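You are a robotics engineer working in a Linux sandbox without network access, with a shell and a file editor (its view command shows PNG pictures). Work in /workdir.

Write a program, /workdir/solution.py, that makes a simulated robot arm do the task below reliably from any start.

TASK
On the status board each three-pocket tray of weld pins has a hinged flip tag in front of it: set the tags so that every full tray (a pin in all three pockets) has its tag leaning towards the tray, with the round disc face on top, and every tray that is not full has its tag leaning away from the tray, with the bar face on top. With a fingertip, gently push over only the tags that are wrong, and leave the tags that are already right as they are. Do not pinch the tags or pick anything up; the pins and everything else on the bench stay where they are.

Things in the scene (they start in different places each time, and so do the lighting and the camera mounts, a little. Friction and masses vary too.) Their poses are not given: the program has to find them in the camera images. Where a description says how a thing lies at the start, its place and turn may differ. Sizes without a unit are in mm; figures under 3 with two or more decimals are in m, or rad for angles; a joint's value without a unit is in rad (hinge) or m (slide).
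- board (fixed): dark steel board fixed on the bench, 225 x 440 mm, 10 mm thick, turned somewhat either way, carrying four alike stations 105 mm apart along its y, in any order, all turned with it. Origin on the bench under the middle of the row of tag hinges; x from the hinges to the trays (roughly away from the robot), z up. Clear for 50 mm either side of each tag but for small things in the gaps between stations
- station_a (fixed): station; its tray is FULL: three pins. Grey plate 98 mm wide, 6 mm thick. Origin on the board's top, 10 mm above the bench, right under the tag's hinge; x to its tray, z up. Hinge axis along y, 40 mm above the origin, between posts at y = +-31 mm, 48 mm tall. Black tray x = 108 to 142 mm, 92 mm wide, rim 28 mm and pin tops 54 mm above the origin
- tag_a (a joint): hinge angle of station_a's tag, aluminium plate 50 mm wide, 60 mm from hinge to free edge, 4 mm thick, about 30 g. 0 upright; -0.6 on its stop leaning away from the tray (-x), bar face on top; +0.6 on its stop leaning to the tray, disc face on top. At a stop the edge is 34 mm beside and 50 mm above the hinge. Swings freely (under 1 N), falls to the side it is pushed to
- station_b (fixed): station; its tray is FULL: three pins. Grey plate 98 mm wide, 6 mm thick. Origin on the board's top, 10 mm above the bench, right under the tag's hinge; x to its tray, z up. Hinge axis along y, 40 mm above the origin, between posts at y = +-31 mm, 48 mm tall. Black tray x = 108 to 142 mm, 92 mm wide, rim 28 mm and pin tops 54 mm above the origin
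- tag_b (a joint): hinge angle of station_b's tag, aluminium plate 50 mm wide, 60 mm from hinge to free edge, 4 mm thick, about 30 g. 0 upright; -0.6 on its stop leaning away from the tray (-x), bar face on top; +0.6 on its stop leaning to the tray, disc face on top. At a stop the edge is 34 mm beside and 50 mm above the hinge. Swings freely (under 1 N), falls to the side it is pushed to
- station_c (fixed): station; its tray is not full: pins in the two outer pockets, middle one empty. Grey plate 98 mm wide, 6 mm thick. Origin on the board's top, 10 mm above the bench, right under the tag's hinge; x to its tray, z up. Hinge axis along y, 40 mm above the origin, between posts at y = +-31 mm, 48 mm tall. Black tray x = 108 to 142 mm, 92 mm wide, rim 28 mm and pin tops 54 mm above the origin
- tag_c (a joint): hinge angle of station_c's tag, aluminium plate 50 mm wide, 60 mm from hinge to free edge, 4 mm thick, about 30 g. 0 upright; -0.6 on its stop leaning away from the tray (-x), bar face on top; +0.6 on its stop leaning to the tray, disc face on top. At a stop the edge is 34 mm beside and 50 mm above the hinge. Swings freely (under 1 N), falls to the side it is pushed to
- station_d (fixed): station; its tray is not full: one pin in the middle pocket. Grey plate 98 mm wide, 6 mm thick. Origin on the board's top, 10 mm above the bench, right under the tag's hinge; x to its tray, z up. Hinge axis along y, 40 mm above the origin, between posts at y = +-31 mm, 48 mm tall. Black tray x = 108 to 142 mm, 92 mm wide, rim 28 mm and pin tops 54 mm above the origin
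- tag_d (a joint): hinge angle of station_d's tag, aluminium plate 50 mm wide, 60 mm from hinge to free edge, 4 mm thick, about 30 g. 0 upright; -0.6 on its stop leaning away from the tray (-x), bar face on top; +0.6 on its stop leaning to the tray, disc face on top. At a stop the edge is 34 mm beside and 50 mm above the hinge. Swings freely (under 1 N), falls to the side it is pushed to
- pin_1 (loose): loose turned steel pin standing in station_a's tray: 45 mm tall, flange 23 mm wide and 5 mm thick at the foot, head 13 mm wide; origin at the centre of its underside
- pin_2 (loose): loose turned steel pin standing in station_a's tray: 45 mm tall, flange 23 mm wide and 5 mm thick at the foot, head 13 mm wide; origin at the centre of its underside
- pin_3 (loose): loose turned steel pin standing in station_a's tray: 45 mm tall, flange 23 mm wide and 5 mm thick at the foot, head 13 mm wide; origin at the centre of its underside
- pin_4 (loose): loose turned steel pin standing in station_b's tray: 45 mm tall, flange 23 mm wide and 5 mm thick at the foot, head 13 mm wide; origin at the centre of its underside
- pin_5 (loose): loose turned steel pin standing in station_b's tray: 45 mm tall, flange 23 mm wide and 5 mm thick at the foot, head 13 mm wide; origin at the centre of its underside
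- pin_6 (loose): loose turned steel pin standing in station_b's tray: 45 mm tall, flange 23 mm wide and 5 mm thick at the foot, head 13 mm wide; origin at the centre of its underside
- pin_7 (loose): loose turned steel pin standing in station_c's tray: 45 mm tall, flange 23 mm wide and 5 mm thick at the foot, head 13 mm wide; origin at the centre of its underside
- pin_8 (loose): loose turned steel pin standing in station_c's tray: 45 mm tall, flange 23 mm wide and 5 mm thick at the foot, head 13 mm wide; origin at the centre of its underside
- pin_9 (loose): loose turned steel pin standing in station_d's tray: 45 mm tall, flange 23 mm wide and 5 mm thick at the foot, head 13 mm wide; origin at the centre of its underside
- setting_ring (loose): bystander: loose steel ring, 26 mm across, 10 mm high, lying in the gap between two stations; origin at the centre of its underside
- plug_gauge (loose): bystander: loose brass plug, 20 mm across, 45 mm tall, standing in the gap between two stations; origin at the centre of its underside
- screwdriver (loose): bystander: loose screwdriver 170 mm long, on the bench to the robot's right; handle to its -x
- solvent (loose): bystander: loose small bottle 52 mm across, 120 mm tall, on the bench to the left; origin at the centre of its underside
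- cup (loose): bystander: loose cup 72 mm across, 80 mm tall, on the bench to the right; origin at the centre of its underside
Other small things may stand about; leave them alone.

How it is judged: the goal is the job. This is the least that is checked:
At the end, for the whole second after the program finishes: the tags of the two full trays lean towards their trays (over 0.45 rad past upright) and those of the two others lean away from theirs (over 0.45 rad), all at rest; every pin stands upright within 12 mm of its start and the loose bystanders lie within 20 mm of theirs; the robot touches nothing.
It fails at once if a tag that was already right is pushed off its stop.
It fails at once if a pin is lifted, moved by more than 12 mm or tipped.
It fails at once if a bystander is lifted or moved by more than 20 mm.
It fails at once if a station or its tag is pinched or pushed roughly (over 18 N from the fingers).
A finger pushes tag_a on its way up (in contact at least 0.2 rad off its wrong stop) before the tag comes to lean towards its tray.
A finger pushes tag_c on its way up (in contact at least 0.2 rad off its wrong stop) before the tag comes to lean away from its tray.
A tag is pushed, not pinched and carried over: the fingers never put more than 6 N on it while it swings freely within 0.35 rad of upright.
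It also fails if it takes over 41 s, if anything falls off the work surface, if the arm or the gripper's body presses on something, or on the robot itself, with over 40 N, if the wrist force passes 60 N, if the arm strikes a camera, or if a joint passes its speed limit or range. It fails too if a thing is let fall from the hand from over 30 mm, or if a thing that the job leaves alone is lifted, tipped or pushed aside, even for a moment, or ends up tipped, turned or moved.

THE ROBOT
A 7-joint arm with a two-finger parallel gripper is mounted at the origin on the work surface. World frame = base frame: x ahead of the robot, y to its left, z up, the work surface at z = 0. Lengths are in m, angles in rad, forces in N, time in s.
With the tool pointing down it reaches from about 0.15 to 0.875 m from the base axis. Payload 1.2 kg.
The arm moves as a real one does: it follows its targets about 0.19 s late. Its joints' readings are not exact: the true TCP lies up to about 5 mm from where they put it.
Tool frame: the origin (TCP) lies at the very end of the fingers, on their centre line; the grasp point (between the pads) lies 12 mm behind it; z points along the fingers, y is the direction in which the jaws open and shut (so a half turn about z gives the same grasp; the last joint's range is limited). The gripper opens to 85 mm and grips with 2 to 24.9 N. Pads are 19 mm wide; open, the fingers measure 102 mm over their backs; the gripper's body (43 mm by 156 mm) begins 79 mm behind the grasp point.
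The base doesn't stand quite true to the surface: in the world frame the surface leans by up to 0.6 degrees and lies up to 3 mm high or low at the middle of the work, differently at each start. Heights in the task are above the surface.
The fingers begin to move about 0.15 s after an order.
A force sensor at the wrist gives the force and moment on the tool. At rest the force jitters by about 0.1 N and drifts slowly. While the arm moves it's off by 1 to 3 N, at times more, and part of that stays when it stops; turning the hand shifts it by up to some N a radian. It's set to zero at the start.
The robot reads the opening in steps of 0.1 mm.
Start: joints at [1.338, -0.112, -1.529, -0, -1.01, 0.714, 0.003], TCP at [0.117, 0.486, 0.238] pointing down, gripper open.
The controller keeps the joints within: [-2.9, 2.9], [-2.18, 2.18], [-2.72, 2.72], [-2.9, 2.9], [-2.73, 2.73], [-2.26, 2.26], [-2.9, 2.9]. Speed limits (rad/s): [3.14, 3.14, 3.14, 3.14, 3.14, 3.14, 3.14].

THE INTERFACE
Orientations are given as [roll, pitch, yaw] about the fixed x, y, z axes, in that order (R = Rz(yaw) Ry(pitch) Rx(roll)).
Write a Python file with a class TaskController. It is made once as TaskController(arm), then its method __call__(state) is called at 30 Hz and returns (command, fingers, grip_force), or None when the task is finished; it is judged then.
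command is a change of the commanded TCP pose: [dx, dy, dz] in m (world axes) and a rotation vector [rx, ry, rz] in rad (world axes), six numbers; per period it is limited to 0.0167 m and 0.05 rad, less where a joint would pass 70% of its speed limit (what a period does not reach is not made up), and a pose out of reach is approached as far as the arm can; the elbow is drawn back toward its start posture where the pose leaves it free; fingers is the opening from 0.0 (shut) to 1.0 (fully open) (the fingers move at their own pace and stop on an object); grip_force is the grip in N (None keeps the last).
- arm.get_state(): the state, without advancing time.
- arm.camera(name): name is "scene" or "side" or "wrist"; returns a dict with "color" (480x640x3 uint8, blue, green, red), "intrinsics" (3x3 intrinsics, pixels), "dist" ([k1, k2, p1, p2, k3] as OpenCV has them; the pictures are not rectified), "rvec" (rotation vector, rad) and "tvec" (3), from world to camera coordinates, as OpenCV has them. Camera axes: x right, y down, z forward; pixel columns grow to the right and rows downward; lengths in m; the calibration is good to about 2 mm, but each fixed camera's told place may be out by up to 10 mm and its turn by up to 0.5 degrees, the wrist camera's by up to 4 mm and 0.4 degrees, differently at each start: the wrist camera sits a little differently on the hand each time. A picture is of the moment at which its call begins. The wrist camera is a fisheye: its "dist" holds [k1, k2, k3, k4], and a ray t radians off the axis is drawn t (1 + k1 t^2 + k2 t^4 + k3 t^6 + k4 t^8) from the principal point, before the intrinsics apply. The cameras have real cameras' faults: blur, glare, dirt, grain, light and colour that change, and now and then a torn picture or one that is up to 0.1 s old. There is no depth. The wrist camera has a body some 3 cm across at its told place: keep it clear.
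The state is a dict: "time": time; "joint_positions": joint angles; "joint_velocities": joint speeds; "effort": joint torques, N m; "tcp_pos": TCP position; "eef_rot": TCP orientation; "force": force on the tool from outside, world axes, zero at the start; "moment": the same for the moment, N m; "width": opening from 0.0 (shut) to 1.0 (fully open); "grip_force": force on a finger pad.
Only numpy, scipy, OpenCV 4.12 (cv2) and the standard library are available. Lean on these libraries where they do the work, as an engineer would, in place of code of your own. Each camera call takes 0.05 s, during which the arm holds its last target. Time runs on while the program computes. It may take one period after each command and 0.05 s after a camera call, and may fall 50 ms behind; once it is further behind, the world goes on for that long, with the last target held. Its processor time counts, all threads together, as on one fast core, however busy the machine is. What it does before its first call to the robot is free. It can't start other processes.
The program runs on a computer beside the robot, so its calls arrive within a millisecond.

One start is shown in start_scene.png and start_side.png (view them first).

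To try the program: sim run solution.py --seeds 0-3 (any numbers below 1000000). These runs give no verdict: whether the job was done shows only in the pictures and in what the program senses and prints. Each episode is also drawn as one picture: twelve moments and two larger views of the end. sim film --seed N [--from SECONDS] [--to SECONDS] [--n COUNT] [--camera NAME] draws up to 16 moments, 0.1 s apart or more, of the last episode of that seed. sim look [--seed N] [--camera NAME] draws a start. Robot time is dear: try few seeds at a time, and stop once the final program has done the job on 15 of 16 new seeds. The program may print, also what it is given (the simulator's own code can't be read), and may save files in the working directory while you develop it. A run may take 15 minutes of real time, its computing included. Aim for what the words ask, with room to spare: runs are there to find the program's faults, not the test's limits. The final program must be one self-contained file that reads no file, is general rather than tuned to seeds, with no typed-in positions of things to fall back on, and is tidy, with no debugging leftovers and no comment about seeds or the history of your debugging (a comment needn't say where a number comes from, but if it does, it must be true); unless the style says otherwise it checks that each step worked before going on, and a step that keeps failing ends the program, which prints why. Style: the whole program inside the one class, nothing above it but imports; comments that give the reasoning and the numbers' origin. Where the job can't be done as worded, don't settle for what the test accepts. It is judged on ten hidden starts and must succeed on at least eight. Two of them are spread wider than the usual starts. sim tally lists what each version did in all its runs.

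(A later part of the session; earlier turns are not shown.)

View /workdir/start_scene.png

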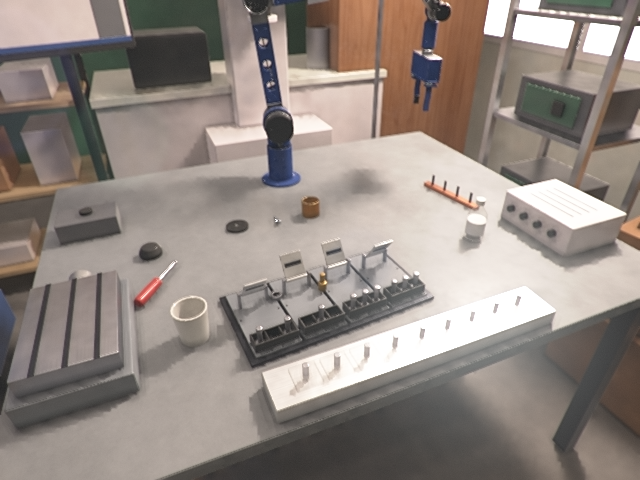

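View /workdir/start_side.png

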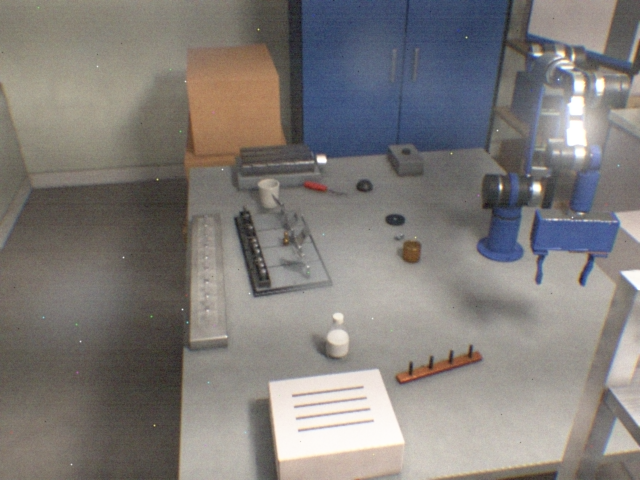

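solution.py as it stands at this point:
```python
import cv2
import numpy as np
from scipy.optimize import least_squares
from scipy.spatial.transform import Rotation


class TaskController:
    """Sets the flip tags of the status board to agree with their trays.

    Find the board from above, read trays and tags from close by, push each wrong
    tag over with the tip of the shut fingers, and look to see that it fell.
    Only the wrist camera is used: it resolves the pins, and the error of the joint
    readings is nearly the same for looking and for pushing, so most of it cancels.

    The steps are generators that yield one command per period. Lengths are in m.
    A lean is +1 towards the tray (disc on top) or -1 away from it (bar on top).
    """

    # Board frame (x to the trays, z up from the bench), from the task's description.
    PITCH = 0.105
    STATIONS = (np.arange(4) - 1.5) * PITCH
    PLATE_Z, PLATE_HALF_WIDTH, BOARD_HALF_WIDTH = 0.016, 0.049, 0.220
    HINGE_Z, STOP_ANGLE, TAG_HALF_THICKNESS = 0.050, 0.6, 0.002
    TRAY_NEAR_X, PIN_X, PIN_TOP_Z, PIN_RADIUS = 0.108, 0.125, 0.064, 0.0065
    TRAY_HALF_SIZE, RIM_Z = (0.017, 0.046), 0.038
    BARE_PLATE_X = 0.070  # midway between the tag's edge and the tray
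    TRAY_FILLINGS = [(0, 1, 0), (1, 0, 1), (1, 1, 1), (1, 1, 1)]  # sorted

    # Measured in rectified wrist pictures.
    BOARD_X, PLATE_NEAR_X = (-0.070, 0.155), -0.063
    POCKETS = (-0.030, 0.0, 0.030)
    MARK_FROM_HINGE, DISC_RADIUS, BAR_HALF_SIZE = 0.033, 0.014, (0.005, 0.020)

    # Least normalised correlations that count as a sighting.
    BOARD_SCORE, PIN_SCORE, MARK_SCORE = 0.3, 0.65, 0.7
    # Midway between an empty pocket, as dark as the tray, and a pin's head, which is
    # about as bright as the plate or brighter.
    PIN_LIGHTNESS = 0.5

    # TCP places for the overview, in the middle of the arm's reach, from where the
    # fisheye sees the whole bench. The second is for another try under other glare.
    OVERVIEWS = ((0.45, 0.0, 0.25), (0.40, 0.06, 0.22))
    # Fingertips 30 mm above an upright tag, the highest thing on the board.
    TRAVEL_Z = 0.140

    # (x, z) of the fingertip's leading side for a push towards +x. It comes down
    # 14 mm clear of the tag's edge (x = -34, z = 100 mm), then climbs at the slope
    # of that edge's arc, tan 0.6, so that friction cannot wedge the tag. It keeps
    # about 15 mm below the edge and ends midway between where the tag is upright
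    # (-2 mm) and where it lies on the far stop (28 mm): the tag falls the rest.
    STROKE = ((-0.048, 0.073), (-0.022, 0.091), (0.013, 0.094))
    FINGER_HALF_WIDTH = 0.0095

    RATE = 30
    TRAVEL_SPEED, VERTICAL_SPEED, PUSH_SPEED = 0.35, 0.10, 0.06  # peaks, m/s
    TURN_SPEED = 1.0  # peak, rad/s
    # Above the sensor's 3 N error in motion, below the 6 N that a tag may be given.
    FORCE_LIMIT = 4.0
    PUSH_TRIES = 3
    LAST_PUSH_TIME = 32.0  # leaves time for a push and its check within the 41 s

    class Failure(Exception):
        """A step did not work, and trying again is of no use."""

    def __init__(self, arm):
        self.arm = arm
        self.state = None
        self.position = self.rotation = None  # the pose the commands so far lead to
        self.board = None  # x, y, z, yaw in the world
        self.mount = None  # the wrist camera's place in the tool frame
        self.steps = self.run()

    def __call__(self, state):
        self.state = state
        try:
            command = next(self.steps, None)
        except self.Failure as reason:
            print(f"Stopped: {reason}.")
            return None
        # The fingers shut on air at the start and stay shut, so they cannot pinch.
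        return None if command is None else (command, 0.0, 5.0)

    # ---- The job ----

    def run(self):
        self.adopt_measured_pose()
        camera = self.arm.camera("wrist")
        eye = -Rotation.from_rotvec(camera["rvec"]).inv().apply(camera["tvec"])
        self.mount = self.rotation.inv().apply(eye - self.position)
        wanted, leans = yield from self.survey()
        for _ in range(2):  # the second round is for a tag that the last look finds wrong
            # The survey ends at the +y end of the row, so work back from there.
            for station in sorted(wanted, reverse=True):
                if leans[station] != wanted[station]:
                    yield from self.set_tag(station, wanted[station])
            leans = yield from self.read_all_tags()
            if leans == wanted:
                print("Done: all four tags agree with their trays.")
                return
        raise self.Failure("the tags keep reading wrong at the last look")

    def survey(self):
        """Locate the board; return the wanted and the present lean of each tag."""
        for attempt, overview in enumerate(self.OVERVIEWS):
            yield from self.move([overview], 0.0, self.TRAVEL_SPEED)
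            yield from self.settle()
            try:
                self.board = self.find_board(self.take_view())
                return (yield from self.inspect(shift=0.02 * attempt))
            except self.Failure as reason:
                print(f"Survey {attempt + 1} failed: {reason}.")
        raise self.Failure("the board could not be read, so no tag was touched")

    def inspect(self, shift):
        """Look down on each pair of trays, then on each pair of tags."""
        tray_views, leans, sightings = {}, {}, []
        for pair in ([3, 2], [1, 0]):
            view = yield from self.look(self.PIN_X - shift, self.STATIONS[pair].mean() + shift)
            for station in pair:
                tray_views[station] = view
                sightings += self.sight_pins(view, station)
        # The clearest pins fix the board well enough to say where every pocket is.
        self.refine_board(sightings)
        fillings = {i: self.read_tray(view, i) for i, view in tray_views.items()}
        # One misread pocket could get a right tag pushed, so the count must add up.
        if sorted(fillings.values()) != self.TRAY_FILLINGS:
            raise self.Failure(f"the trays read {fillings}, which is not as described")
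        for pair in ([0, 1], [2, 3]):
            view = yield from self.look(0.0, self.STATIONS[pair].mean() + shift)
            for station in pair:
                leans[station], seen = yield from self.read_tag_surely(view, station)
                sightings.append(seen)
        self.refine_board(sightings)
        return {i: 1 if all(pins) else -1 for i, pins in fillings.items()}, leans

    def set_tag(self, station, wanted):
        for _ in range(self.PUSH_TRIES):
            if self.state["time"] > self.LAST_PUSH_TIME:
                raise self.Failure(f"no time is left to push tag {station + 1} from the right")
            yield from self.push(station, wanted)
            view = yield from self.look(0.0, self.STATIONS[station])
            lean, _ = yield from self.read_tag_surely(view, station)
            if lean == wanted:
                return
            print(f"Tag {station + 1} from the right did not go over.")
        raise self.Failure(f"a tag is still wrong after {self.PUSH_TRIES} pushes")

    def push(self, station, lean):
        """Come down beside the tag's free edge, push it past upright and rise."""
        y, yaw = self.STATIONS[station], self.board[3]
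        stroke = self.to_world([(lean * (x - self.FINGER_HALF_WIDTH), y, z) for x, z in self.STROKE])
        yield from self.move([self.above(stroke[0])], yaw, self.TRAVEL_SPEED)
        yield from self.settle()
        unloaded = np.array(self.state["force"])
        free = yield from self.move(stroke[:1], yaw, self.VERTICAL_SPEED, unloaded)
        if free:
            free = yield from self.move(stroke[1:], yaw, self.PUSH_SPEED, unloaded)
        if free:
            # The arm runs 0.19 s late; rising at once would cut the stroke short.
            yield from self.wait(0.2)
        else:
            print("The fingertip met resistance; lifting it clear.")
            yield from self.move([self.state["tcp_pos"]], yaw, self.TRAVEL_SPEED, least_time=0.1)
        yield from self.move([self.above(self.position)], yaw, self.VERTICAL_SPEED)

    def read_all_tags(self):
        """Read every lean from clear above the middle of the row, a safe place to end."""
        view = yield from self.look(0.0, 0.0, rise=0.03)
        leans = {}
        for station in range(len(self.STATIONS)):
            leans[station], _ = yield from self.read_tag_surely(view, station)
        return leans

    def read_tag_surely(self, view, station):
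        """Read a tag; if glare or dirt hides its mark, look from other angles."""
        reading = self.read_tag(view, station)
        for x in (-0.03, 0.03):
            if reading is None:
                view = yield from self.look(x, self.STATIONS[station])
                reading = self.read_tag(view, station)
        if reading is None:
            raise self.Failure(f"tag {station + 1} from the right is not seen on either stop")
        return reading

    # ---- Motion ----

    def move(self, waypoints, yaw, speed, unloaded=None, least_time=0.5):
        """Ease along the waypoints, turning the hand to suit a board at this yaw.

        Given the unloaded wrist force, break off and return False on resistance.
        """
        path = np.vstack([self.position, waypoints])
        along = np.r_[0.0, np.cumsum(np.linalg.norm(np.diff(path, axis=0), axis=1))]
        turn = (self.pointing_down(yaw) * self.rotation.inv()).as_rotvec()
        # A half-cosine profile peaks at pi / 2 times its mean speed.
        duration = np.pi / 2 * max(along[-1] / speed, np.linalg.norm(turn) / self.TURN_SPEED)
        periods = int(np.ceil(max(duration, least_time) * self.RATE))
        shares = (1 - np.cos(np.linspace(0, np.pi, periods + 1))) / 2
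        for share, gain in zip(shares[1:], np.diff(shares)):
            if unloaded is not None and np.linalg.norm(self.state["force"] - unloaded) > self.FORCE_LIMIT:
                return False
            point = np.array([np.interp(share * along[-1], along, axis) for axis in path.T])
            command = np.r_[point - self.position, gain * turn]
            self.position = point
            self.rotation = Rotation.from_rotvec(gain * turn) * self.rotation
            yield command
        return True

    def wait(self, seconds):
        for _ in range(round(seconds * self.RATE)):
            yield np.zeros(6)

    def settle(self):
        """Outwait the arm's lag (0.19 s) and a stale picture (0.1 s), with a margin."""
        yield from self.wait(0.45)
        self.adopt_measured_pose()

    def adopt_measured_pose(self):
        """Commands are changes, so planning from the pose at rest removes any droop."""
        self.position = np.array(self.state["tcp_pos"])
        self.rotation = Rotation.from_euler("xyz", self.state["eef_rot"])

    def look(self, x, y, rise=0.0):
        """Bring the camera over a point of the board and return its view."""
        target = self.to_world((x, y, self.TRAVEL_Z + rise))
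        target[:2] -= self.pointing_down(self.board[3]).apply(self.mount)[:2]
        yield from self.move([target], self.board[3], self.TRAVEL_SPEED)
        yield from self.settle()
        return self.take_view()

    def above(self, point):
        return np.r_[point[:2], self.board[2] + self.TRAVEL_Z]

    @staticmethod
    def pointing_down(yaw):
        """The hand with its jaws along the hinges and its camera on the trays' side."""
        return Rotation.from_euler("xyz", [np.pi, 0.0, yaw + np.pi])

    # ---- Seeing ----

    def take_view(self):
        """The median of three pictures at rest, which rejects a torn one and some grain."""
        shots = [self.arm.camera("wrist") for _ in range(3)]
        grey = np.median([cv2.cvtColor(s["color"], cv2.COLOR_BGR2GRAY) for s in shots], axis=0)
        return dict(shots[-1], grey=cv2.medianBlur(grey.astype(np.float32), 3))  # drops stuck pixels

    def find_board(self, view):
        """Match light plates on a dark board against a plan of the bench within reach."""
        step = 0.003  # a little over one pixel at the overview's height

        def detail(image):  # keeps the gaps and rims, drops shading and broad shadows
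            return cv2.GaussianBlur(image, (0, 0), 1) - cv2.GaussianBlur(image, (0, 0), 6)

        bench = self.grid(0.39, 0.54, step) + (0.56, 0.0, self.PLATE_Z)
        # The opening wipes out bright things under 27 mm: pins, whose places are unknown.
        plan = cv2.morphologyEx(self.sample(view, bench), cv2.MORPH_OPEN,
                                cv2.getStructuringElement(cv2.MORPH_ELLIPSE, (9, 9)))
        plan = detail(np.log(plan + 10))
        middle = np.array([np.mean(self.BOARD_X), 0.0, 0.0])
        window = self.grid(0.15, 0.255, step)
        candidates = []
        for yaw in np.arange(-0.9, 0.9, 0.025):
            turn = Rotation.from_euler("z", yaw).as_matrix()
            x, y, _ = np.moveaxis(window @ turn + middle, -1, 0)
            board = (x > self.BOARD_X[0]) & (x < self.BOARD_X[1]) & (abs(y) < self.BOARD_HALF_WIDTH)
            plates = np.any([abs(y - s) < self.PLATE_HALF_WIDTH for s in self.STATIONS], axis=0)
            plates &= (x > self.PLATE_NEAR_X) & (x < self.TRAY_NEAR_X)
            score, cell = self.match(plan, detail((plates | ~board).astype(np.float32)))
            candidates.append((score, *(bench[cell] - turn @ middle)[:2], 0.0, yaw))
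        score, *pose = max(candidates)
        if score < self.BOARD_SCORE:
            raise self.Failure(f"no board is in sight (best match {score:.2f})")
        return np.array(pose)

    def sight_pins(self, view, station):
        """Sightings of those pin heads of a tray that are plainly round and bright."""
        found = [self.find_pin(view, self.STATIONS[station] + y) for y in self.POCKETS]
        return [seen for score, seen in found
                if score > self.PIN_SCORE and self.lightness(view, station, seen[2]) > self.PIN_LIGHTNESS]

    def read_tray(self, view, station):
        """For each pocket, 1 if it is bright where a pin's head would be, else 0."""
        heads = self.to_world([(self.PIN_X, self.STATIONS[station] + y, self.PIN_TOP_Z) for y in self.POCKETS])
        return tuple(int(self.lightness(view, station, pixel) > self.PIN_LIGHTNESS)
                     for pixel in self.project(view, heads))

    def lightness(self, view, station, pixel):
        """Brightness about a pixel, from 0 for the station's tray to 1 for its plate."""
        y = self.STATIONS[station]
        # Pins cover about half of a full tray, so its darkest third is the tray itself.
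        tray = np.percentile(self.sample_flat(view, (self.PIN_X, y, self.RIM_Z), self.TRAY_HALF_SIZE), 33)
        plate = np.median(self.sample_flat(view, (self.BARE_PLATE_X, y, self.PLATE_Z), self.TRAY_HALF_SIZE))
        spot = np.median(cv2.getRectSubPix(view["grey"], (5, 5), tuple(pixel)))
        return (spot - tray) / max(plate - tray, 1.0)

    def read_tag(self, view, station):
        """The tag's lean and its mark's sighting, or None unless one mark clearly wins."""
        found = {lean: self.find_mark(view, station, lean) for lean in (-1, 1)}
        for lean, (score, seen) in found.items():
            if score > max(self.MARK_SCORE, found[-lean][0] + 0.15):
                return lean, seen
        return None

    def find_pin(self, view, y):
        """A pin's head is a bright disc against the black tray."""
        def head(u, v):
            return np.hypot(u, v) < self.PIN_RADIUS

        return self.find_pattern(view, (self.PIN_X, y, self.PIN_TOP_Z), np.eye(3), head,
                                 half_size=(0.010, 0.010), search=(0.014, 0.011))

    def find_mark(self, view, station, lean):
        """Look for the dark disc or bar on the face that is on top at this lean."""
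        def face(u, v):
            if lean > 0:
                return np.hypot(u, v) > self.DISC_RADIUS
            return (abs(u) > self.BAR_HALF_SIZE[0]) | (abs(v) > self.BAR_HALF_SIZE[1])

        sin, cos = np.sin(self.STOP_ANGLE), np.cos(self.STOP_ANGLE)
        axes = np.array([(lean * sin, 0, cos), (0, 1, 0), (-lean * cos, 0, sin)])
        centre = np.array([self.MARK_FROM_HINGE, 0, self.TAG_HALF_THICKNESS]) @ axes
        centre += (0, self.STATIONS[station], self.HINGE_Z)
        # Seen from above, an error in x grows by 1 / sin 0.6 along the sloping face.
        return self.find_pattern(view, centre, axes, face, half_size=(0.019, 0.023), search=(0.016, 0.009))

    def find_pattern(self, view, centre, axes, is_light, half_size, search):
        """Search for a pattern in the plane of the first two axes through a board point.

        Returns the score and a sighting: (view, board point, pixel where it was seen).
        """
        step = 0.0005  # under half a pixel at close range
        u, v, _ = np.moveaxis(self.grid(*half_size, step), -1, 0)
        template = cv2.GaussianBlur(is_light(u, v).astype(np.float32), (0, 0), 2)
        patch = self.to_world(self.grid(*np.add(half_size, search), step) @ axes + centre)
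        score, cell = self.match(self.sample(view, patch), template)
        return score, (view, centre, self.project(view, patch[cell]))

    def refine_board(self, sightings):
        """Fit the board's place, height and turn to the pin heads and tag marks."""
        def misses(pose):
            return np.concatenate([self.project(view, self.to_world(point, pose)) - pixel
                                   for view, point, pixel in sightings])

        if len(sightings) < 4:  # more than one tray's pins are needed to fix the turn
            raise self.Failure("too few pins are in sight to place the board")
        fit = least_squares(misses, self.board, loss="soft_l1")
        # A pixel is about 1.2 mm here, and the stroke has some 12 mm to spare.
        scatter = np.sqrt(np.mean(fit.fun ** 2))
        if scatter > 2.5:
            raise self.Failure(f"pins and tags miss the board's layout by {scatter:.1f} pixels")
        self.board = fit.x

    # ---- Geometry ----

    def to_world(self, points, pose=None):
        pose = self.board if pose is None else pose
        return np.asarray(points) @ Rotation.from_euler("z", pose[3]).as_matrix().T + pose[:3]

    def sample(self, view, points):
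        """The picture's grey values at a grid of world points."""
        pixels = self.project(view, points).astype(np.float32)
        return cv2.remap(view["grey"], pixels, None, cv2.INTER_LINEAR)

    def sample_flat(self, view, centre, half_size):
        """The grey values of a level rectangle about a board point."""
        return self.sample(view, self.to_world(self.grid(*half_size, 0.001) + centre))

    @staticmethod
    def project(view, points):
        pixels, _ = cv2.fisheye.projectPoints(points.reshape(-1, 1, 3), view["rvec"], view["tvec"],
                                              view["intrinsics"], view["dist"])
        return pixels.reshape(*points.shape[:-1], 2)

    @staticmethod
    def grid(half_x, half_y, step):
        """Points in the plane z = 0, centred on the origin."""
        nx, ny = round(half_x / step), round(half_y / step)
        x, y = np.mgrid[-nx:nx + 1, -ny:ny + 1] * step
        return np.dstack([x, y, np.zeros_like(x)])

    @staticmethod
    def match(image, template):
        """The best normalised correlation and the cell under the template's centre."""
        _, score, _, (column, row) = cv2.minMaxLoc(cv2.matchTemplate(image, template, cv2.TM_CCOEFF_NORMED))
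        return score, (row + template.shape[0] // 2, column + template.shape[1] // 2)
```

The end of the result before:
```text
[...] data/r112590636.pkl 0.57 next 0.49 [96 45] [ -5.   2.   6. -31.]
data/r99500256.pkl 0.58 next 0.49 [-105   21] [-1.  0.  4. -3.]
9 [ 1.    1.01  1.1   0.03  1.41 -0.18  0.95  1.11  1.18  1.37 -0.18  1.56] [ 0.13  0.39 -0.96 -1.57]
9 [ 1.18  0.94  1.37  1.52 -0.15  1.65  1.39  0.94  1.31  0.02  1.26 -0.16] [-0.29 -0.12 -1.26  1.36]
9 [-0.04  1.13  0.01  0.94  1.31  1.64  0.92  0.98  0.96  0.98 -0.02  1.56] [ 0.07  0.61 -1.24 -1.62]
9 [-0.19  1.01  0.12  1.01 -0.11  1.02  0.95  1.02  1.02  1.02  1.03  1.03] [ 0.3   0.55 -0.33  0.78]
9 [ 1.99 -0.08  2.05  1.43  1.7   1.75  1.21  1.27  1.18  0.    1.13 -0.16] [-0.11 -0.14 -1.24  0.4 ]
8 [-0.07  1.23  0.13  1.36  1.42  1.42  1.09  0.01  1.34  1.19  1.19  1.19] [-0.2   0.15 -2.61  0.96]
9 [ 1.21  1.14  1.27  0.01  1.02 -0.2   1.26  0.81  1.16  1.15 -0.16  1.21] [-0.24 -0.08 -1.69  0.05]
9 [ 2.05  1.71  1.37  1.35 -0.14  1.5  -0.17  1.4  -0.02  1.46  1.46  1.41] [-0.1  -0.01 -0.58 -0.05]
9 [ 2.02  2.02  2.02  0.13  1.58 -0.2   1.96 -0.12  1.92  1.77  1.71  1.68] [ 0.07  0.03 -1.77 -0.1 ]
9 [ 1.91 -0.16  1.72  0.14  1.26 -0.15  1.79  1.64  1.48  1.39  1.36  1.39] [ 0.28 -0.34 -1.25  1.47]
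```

```bash
cd /workdir; sed -i 's/LAST_PUSH_TIME = 32.0/LAST_PUSH_TIME = 31.0/' solution.py; sed -n 18,185p solution.py; sim run solution.py --seeds 100-107
```

```text

    # Board frame (x to the trays, z up from the bench), from the task's description.
    PITCH = 0.105
    STATIONS = (np.arange(4) - 1.5) * PITCH
    PLATE_Z, PLATE_HALF_WIDTH, BOARD_HALF_WIDTH = 0.016, 0.049, 0.220
    HINGE_Z, STOP_ANGLE, TAG_HALF_THICKNESS = 0.050, 0.6, 0.002
    TRAY_NEAR_X, PIN_X, PIN_TOP_Z, PIN_RADIUS = 0.108, 0.125, 0.064, 0.0065
    TRAY_HALF_SIZE, RIM_Z = (0.017, 0.046), 0.038
    BARE_PLATE_X = 0.070  # midway between the tag's edge and the tray
    TRAY_FILLINGS = [(0, 1, 0), (1, 0, 1), (1, 1, 1), (1, 1, 1)]  # sorted

    # Measured in rectified wrist pictures.
    BOARD_X, PLATE_NEAR_X = (-0.070, 0.155), -0.063
    POCKETS = (-0.030, 0.0, 0.030)
    MARK_FROM_HINGE, DISC_RADIUS, BAR_HALF_SIZE = 0.033, 0.014, (0.005, 0.020)

    # Least normalised correlations that count as a sighting.
    BOARD_SCORE, PIN_SCORE, MARK_SCORE = 0.3, 0.65, 0.7
    # Midway between an empty pocket, as dark as the tray, and a pin's head, which is
    # about as bright as the plate or brighter.
    PIN_LIGHTNESS = 0.5

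    # TCP places for the overview, in the middle of the arm's reach, from where the
    # fisheye sees the whole bench. The second is for another try under other glare.
    OVERVIEWS = ((0.45, 0.0, 0.25), (0.40, 0.06, 0.22))
    # Fingertips 30 mm above an upright tag, the highest thing on the board.
    TRAVEL_Z = 0.140

    # (x, z) of the fingertip's leading side for a push towards +x. It comes down
    # 14 mm clear of the tag's edge (x = -34, z = 100 mm), then climbs at the slope
    # of that edge's arc, tan 0.6, so that friction cannot wedge the tag. It keeps
    # about 15 mm below the edge and ends midway between where the tag is upright
    # (-2 mm) and where it lies on the far stop (28 mm): the tag falls the rest.
    STROKE = ((-0.048, 0.073), (-0.022, 0.091), (0.013, 0.094))
    FINGER_HALF_WIDTH = 0.0095

    RATE = 30
    TRAVEL_SPEED, VERTICAL_SPEED, PUSH_SPEED = 0.35, 0.10, 0.06  # peaks, m/s
    TURN_SPEED = 1.0  # peak, rad/s
    # Above the sensor's 3 N error in motion, below the 6 N that a tag may be given.
    FORCE_LIMIT = 4.0
    PUSH_TRIES = 3
    LAST_PUSH_TIME = 31.0  # leaves time for a push and its check within the 41 s

    class Failure(Exception):
        """A step did not work, and trying again is of no use."""

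    def __init__(self, arm):
        self.arm = arm
        self.state = None
        self.position = self.rotation = None  # the pose the commands so far lead to
        self.board = None  # x, y, z, yaw in the world
        self.mount = None  # the wrist camera's place in the tool frame
        self.steps = self.run()

    def __call__(self, state):
        self.state = state
        try:
            command = next(self.steps, None)
        except self.Failure as reason:
            print(f"Stopped: {reason}.")
            return None
        # The fingers shut on air at the start and stay shut, so they cannot pinch.
        return None if command is None else (command, 0.0, 5.0)

    # ---- The job ----

    def run(self):
        self.adopt_measured_pose()
        camera = self.arm.camera("wrist")
        eye = -Rotation.from_rotvec(camera["rvec"]).inv().apply(camera["tvec"])
        self.mount = self.rotation.inv().apply(eye - self.position)
        wanted, leans = yield from self.survey()
        for _ in range(2):  # the second round is for a tag that the last look finds wrong
            # The survey ends at the +y end of the row, so work back from there.
            for station in sorted(wanted, reverse=True):
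                if leans[station] != wanted[station]:
                    yield from self.set_tag(station, wanted[station])
            leans = yield from self.read_all_tags()
            if leans == wanted:
                print("Done: all four tags agree with their trays.")
                return
        raise self.Failure("the tags keep reading wrong at the last look")

    def survey(self):
        """Locate the board; return the wanted and the present lean of each tag."""
        for attempt, overview in enumerate(self.OVERVIEWS):
            yield from self.move([overview], 0.0, self.TRAVEL_SPEED)
            yield from self.settle()
            try:
                self.board = self.find_board(self.take_view())
                return (yield from self.inspect(shift=0.02 * attempt))
            except self.Failure as reason:
                print(f"Survey {attempt + 1} failed: {reason}.")
        raise self.Failure("the board could not be read, so no tag was touched")

    def inspect(self, shift):
        """Look down on each pair of trays, then on each pair of tags."""
        tray_views, leans, sightings = {}, {}, []
        for pair in ([3, 2], [1, 0]):
            view = yield from self.look(self.PIN_X - shift, self.STATIONS[pair].mean() + shift)
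            for station in pair:
                tray_views[station] = view
                sightings += self.sight_pins(view, station)
        # The clearest pins fix the board well enough to say where every pocket is.
        self.refine_board(sightings)
        fillings = {i: self.read_tray(view, i) for i, view in tray_views.items()}
        # One misread pocket could get a right tag pushed, so the count must add up.
        if sorted(fillings.values()) != self.TRAY_FILLINGS:
            raise self.Failure(f"the trays read {fillings}, which is not as described")
        for pair in ([0, 1], [2, 3]):
            view = yield from self.look(0.0, self.STATIONS[pair].mean() + shift)
            for station in pair:
                leans[station], seen = yield from self.read_tag_surely(view, station)
                sightings.append(seen)
        self.refine_board(sightings)
        return {i: 1 if all(pins) else -1 for i, pins in fillings.items()}, leans

    def set_tag(self, station, wanted):
        for _ in range(self.PUSH_TRIES):
            if self.state["time"] > self.LAST_PUSH_TIME:
                raise self.Failure(f"no time is left to push tag {station + 1} from the right")
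            yield from self.push(station, wanted)
            view = yield from self.look(0.0, self.STATIONS[station])
            lean, _ = yield from self.read_tag_surely(view, station)
            if lean == wanted:
                return
            print(f"Tag {station + 1} from the right did not go over.")
        raise self.Failure(f"a tag is still wrong after {self.PUSH_TRIES} pushes")

    def push(self, station, lean):
        """Come down beside the tag's free edge, push it past upright and rise."""
        y, yaw = self.STATIONS[station], self.board[3]
        stroke = self.to_world([(lean * (x - self.FINGER_HALF_WIDTH), y, z) for x, z in self.STROKE])
        yield from self.move([self.above(stroke[0])], yaw, self.TRAVEL_SPEED)
        yield from self.settle()
        unloaded = np.array(self.state["force"])
        free = yield from self.move(stroke[:1], yaw, self.VERTICAL_SPEED, unloaded)
        if free:
            free = yield from self.move(stroke[1:], yaw, self.PUSH_SPEED, unloaded)
        if free:
            # The arm runs 0.19 s late; rising at once would cut the stroke short.
            yield from self.wait(0.2)
        else:
            print("The fingertip met resistance; lifting it clear.")
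            yield from self.move([self.state["tcp_pos"]], yaw, self.TRAVEL_SPEED, least_time=0.1)
        yield from self.move([self.above(self.position)], yaw, self.VERTICAL_SPEED)

    def read_all_tags(self):
        """Read every lean from clear above the middle of the row, a safe place to end."""
        view = yield from self.look(0.0, 0.0, rise=0.03)
        leans = {}
        for station in range(len(self.STATIONS)):
            leans[station], _ = yield from self.read_tag_surely(view, station)
        return leans

    def read_tag_surely(self, view, station):
        """Read a tag; if glare or dirt hides its mark, look from other angles."""
        reading = self.read_tag(view, station)
        for x in (-0.03, 0.03):
            if reading is None:
                view = yield from self.look(x, self.STATIONS[station])
                reading = self.read_tag(view, station)
        if reading is None:
            raise self.Failure(f"tag {station + 1} from the right is not seen on either stop")
        return reading

    # ---- Motion ----
seed 100: ran (24.33 s, 0.12 s of it while the program computed)
  peaks (forces smoothed over 0.04 s; joint_speed as a share of its limit): {'wrist_N': 1.5, 'joint_speed': 0.29}
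  printed:
    Done: all four tags agree with their trays.
seed 101: ran (23.92 s, 0.1 s of it while the program computed)
  peaks (forces smoothed over 0.04 s; joint_speed as a share of its limit): {'wrist_N': 1.75, 'joint_speed': 0.29}
  printed:
    Done: all four tags agree with their trays.
seed 102: ran (24.69 s, 0.11 s of it while the program computed)
  peaks (forces smoothed over 0.04 s; joint_speed as a share of its limit): {'wrist_N': 1.76, 'joint_speed': 0.29}
  printed:
    Done: all four tags agree with their trays.
seed 103: ran (23.51 s, 0.09 s of it while the program computed)
  peaks (forces smoothed over 0.04 s; joint_speed as a share of its limit): {'wrist_N': 1.76, 'joint_speed': 0.29}
  printed:
    Done: all four tags agree with their trays.
seed 104: ran (26.84 s, 0.12 s of it while the program computed)
  peaks (forces smoothed over 0.04 s; joint_speed as a share of its limit): {'wrist_N': 1.96, 'joint_speed': 0.29}
  printed:
    Done: all four tags agree with their trays.
seed 105: ran (24.79 s, 0.11 s of it while the program computed)
  peaks (forces smoothed over 0.04 s; joint_speed as a share of its limit): {'wrist_N': 2.04, 'joint_speed': 0.29}
  printed:
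    Done: all four tags agree with their trays.
seed 106: ran (24.85 s, 0.17 s of it while the program computed)
  peaks (forces smoothed over 0.04 s; joint_speed as a share of its limit): {'wrist_N': 1.89, 'joint_speed': 0.29}
  printed:
    Done: all four tags agree with their trays.
seed 107: ran (23.45 s, 0.1 s of it while the program computed)
  peaks (forces smoothed over 0.04 s; joint_speed as a share of its limit): {'wrist_N': 1.83, 'joint_speed': 0.29}
  printed:
    Done: all four tags agree with their trays.
seed 100 drawn, picture: /workdir/pics/film_25_100.png
seed 101 drawn, picture: /workdir/pics/film_25_101.png
seed 102 drawn, picture: /workdir/pics/film_25_102.png
seed 103 drawn, picture: /workdir/pics/film_25_103.png
seed 104 drawn, picture: /workdir/pics/film_25_104.png
seed 105 drawn, picture: /workdir/pics/film_25_105.png
seed 106 drawn, picture: /workdir/pics/film_25_106.png
seed 107 drawn, picture: /workdir/pics/film_25_107.png
8 run
```

```bash
cd /workdir; cat > ends.py <<'E'
import cv2,numpy as np,glob,sys
a=int(sys.argv[1]);O=[]
for s in range(a,a+8):
    im=cv2.imread(glob.glob(f'pics/film_*_{s}.png')[0])[785:925,185:415]
    im=cv2.resize(im,None,fx=2.8,fy=2.8,interpolation=cv2.INTER_CUBIC);cv2.putText(im,str(s),(5,25),0,.8,(0,0,255),2);O.append(im)
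O.append(0*im)
cv2.imwrite('m.png',np.vstack([np.hstack(O[i:i+3]) for i in(0,3,6)]))
E
python3 ends.py 100
```

View /workdir/m.png

View /workdir/pics/film_25_104.png

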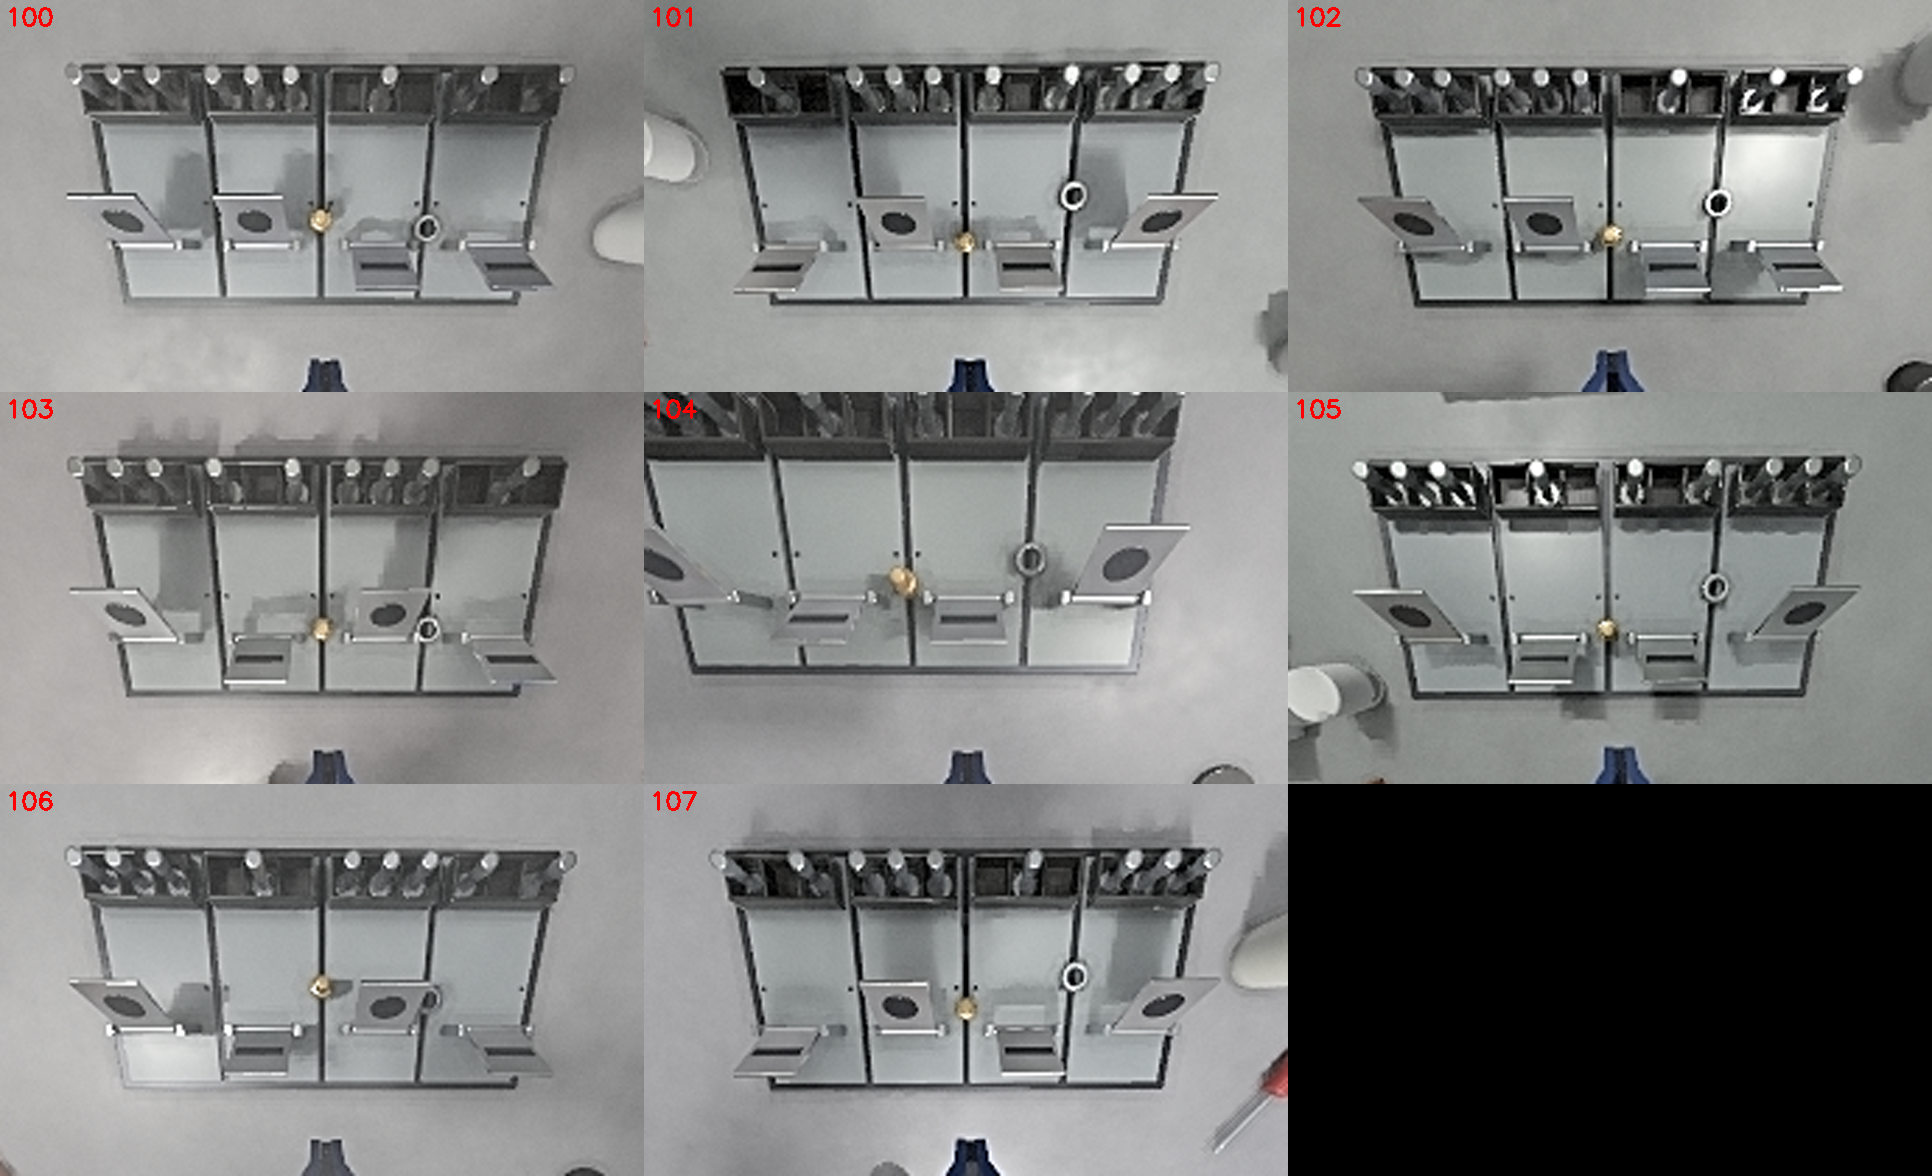

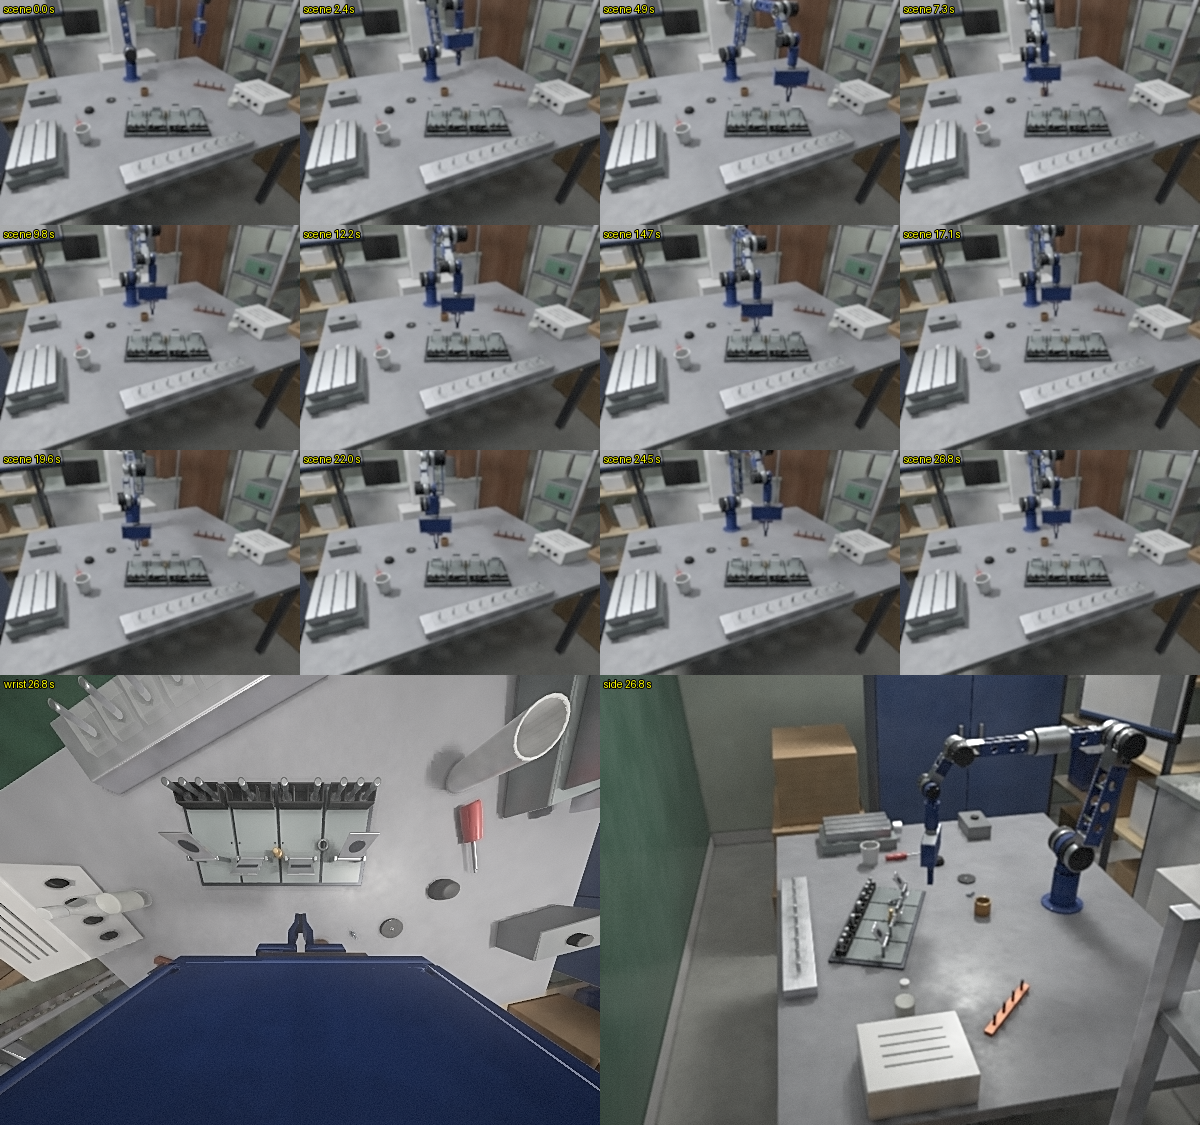

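```bash
cd /workdir; sim run solution.py --seeds 108-115 && python3 ends.py 108; sim tally
```

View /workdir/m.png

```text
seed 108: ran (23.68 s, 0.1 s of it while the program computed)
  peaks (forces smoothed over 0.04 s; joint_speed as a share of its limit): {'wrist_N': 1.92, 'joint_speed': 0.29}
  printed:
    Done: all four tags agree with their trays.
seed 109: ran (24.07 s, 0.09 s of it while the program computed)
  peaks (forces smoothed over 0.04 s; joint_speed as a share of its limit): {'wrist_N': 1.75, 'joint_speed': 0.29}
  printed:
    Done: all four tags agree with their trays.
seed 110: ran (24.49 s, 0.11 s of it while the program computed)
  peaks (forces smoothed over 0.04 s; joint_speed as a share of its limit): {'wrist_N': 1.75, 'joint_speed': 0.29}
  printed:
    Done: all four tags agree with their trays.
seed 111: ran (23.84 s, 0.09 s of it while the program computed)
  peaks (forces smoothed over 0.04 s; joint_speed as a share of its limit): {'wrist_N': 1.64, 'joint_speed': 0.29}
  printed:
    Done: all four tags agree with their trays.
seed 112: ran (24.1 s, 0.12 s of it while the program computed)
  peaks (forces smoothed over 0.04 s; joint_speed as a share of its limit): {'wrist_N': 2.04, 'joint_speed': 0.29}
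  printed:
    Done: all four tags agree with their trays.
seed 113: ran (24.62 s, 0.11 s of it while the program computed)
  peaks (forces smoothed over 0.04 s; joint_speed as a share of its limit): {'wrist_N': 1.71, 'joint_speed': 0.29}
  printed:
    Done: all four tags agree with their trays.
seed 114: ran (23.99 s, 0.11 s of it while the program computed)
  peaks (forces smoothed over 0.04 s; joint_speed as a share of its limit): {'wrist_N': 1.48, 'joint_speed': 0.29}
  printed:
    Done: all four tags agree with their trays.
seed 115: ran (24.16 s, 0.14 s of it while the program computed)
  peaks (forces smoothed over 0.04 s; joint_speed as a share of its limit): {'wrist_N': 1.56, 'joint_speed': 0.29}
  printed:
    Done: all four tags agree with their trays.
seed 108 drawn, picture: /workdir/pics/film_33_108.png
seed 109 drawn, picture: /workdir/pics/film_33_109.png
seed 110 drawn, picture: /workdir/pics/film_33_110.png
seed 111 drawn, picture: /workdir/pics/film_33_111.png
seed 112 drawn, picture: /workdir/pics/film_33_112.png
seed 113 drawn, picture: /workdir/pics/film_33_113.png
seed 114 drawn, picture: /workdir/pics/film_33_114.png
seed 115 drawn, picture: /workdir/pics/film_33_115.png
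8 run
version 1, p0.py: 1 runs, on seeds 0; peak wrist force 0 N, highest fall 0 mm, largest shift of a thing to be left alone 0 mm
version 2, p1.py: 6 runs, on seeds 0-5; peak wrist force 2 N, highest fall 0 mm, largest shift of a thing to be left alone 0 mm
version 3, dev.py: 4 runs, on seeds 0-3; peak wrist force 2 N, highest fall 0 mm, largest shift of a thing to be left alone 0 mm
version 4, dev.py: 6 runs, on seeds 10-15; peak wrist force 2 N, highest fall 0 mm, largest shift of a thing to be left alone 0 mm
version 5, solution.py as it stands: 16 runs, on seeds 100-115; peak wrist force 2 N, highest fall 0 mm, largest shift of a thing to be left alone 0 mm
```

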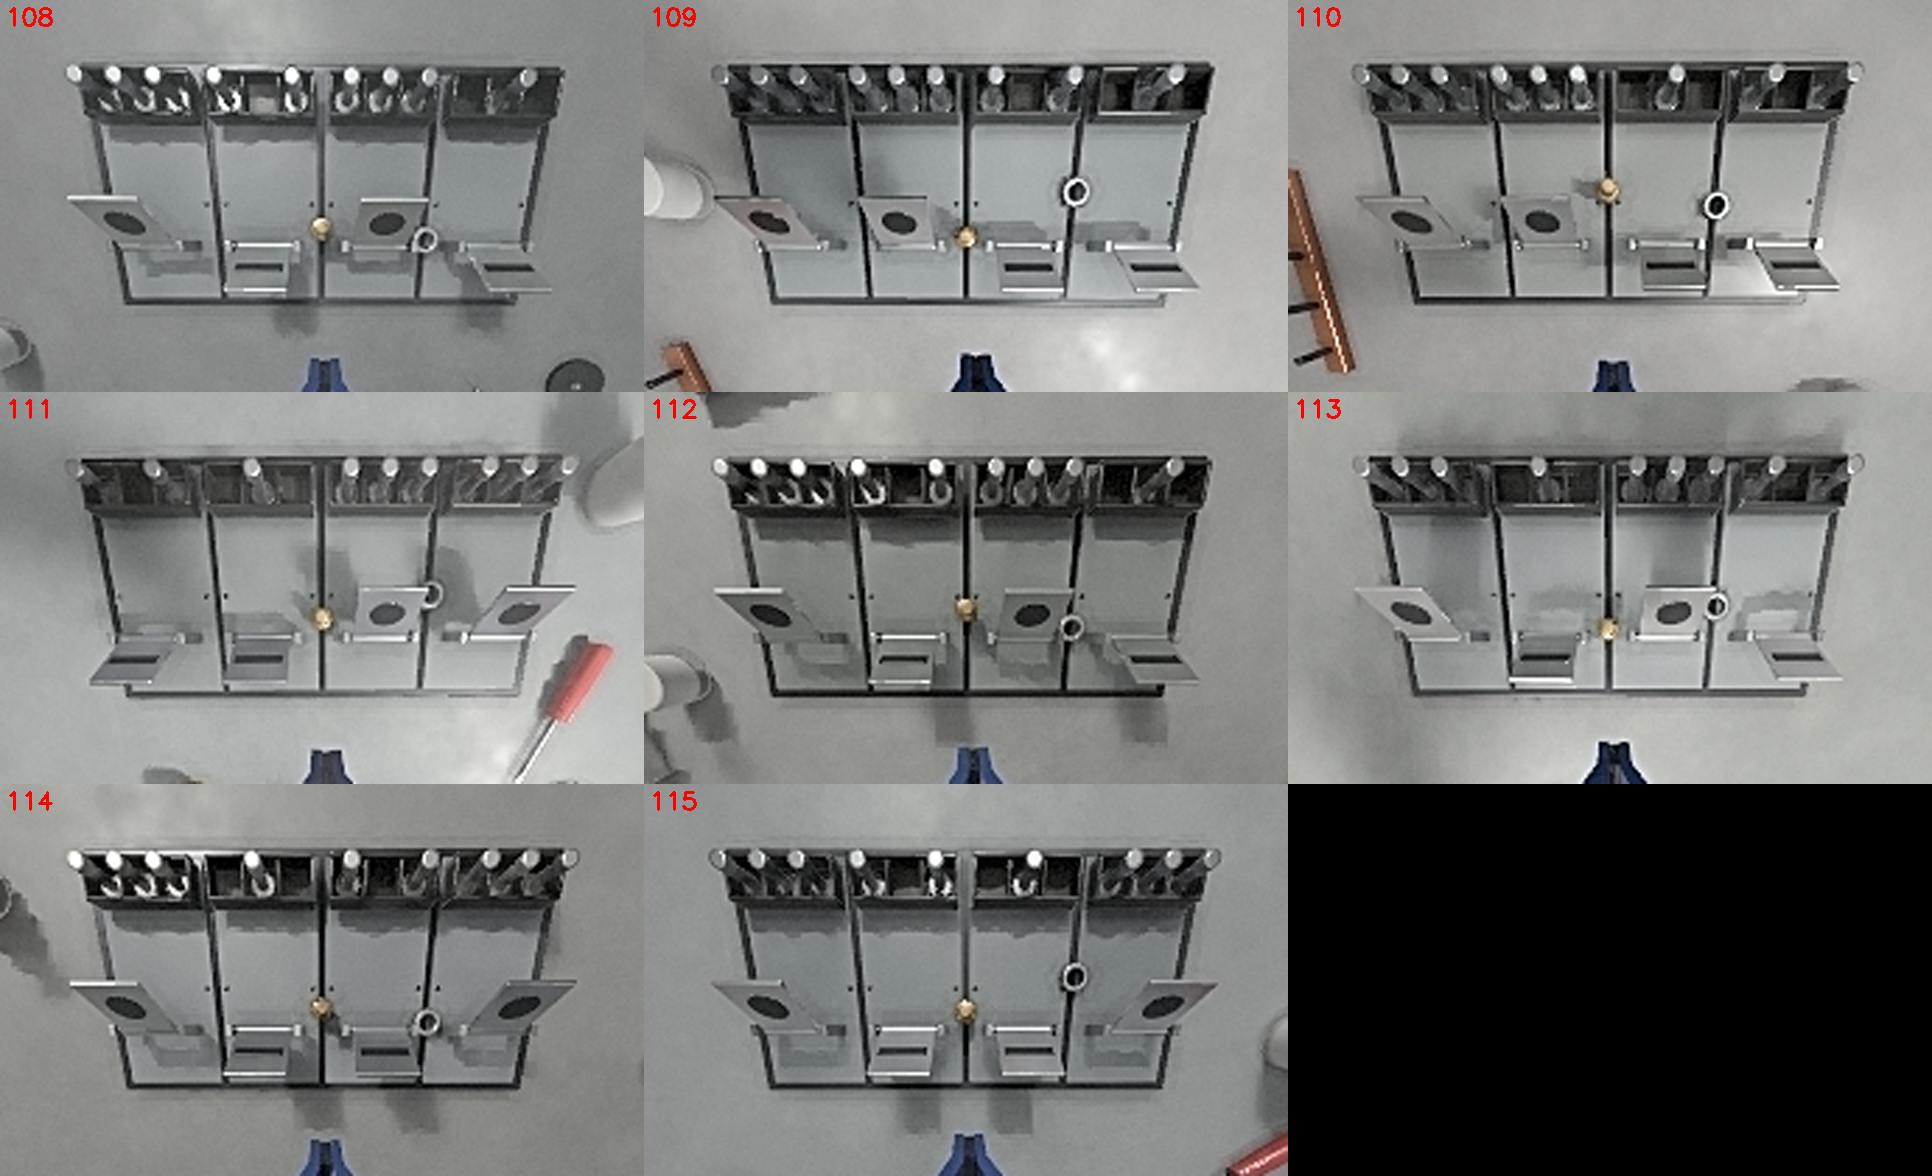

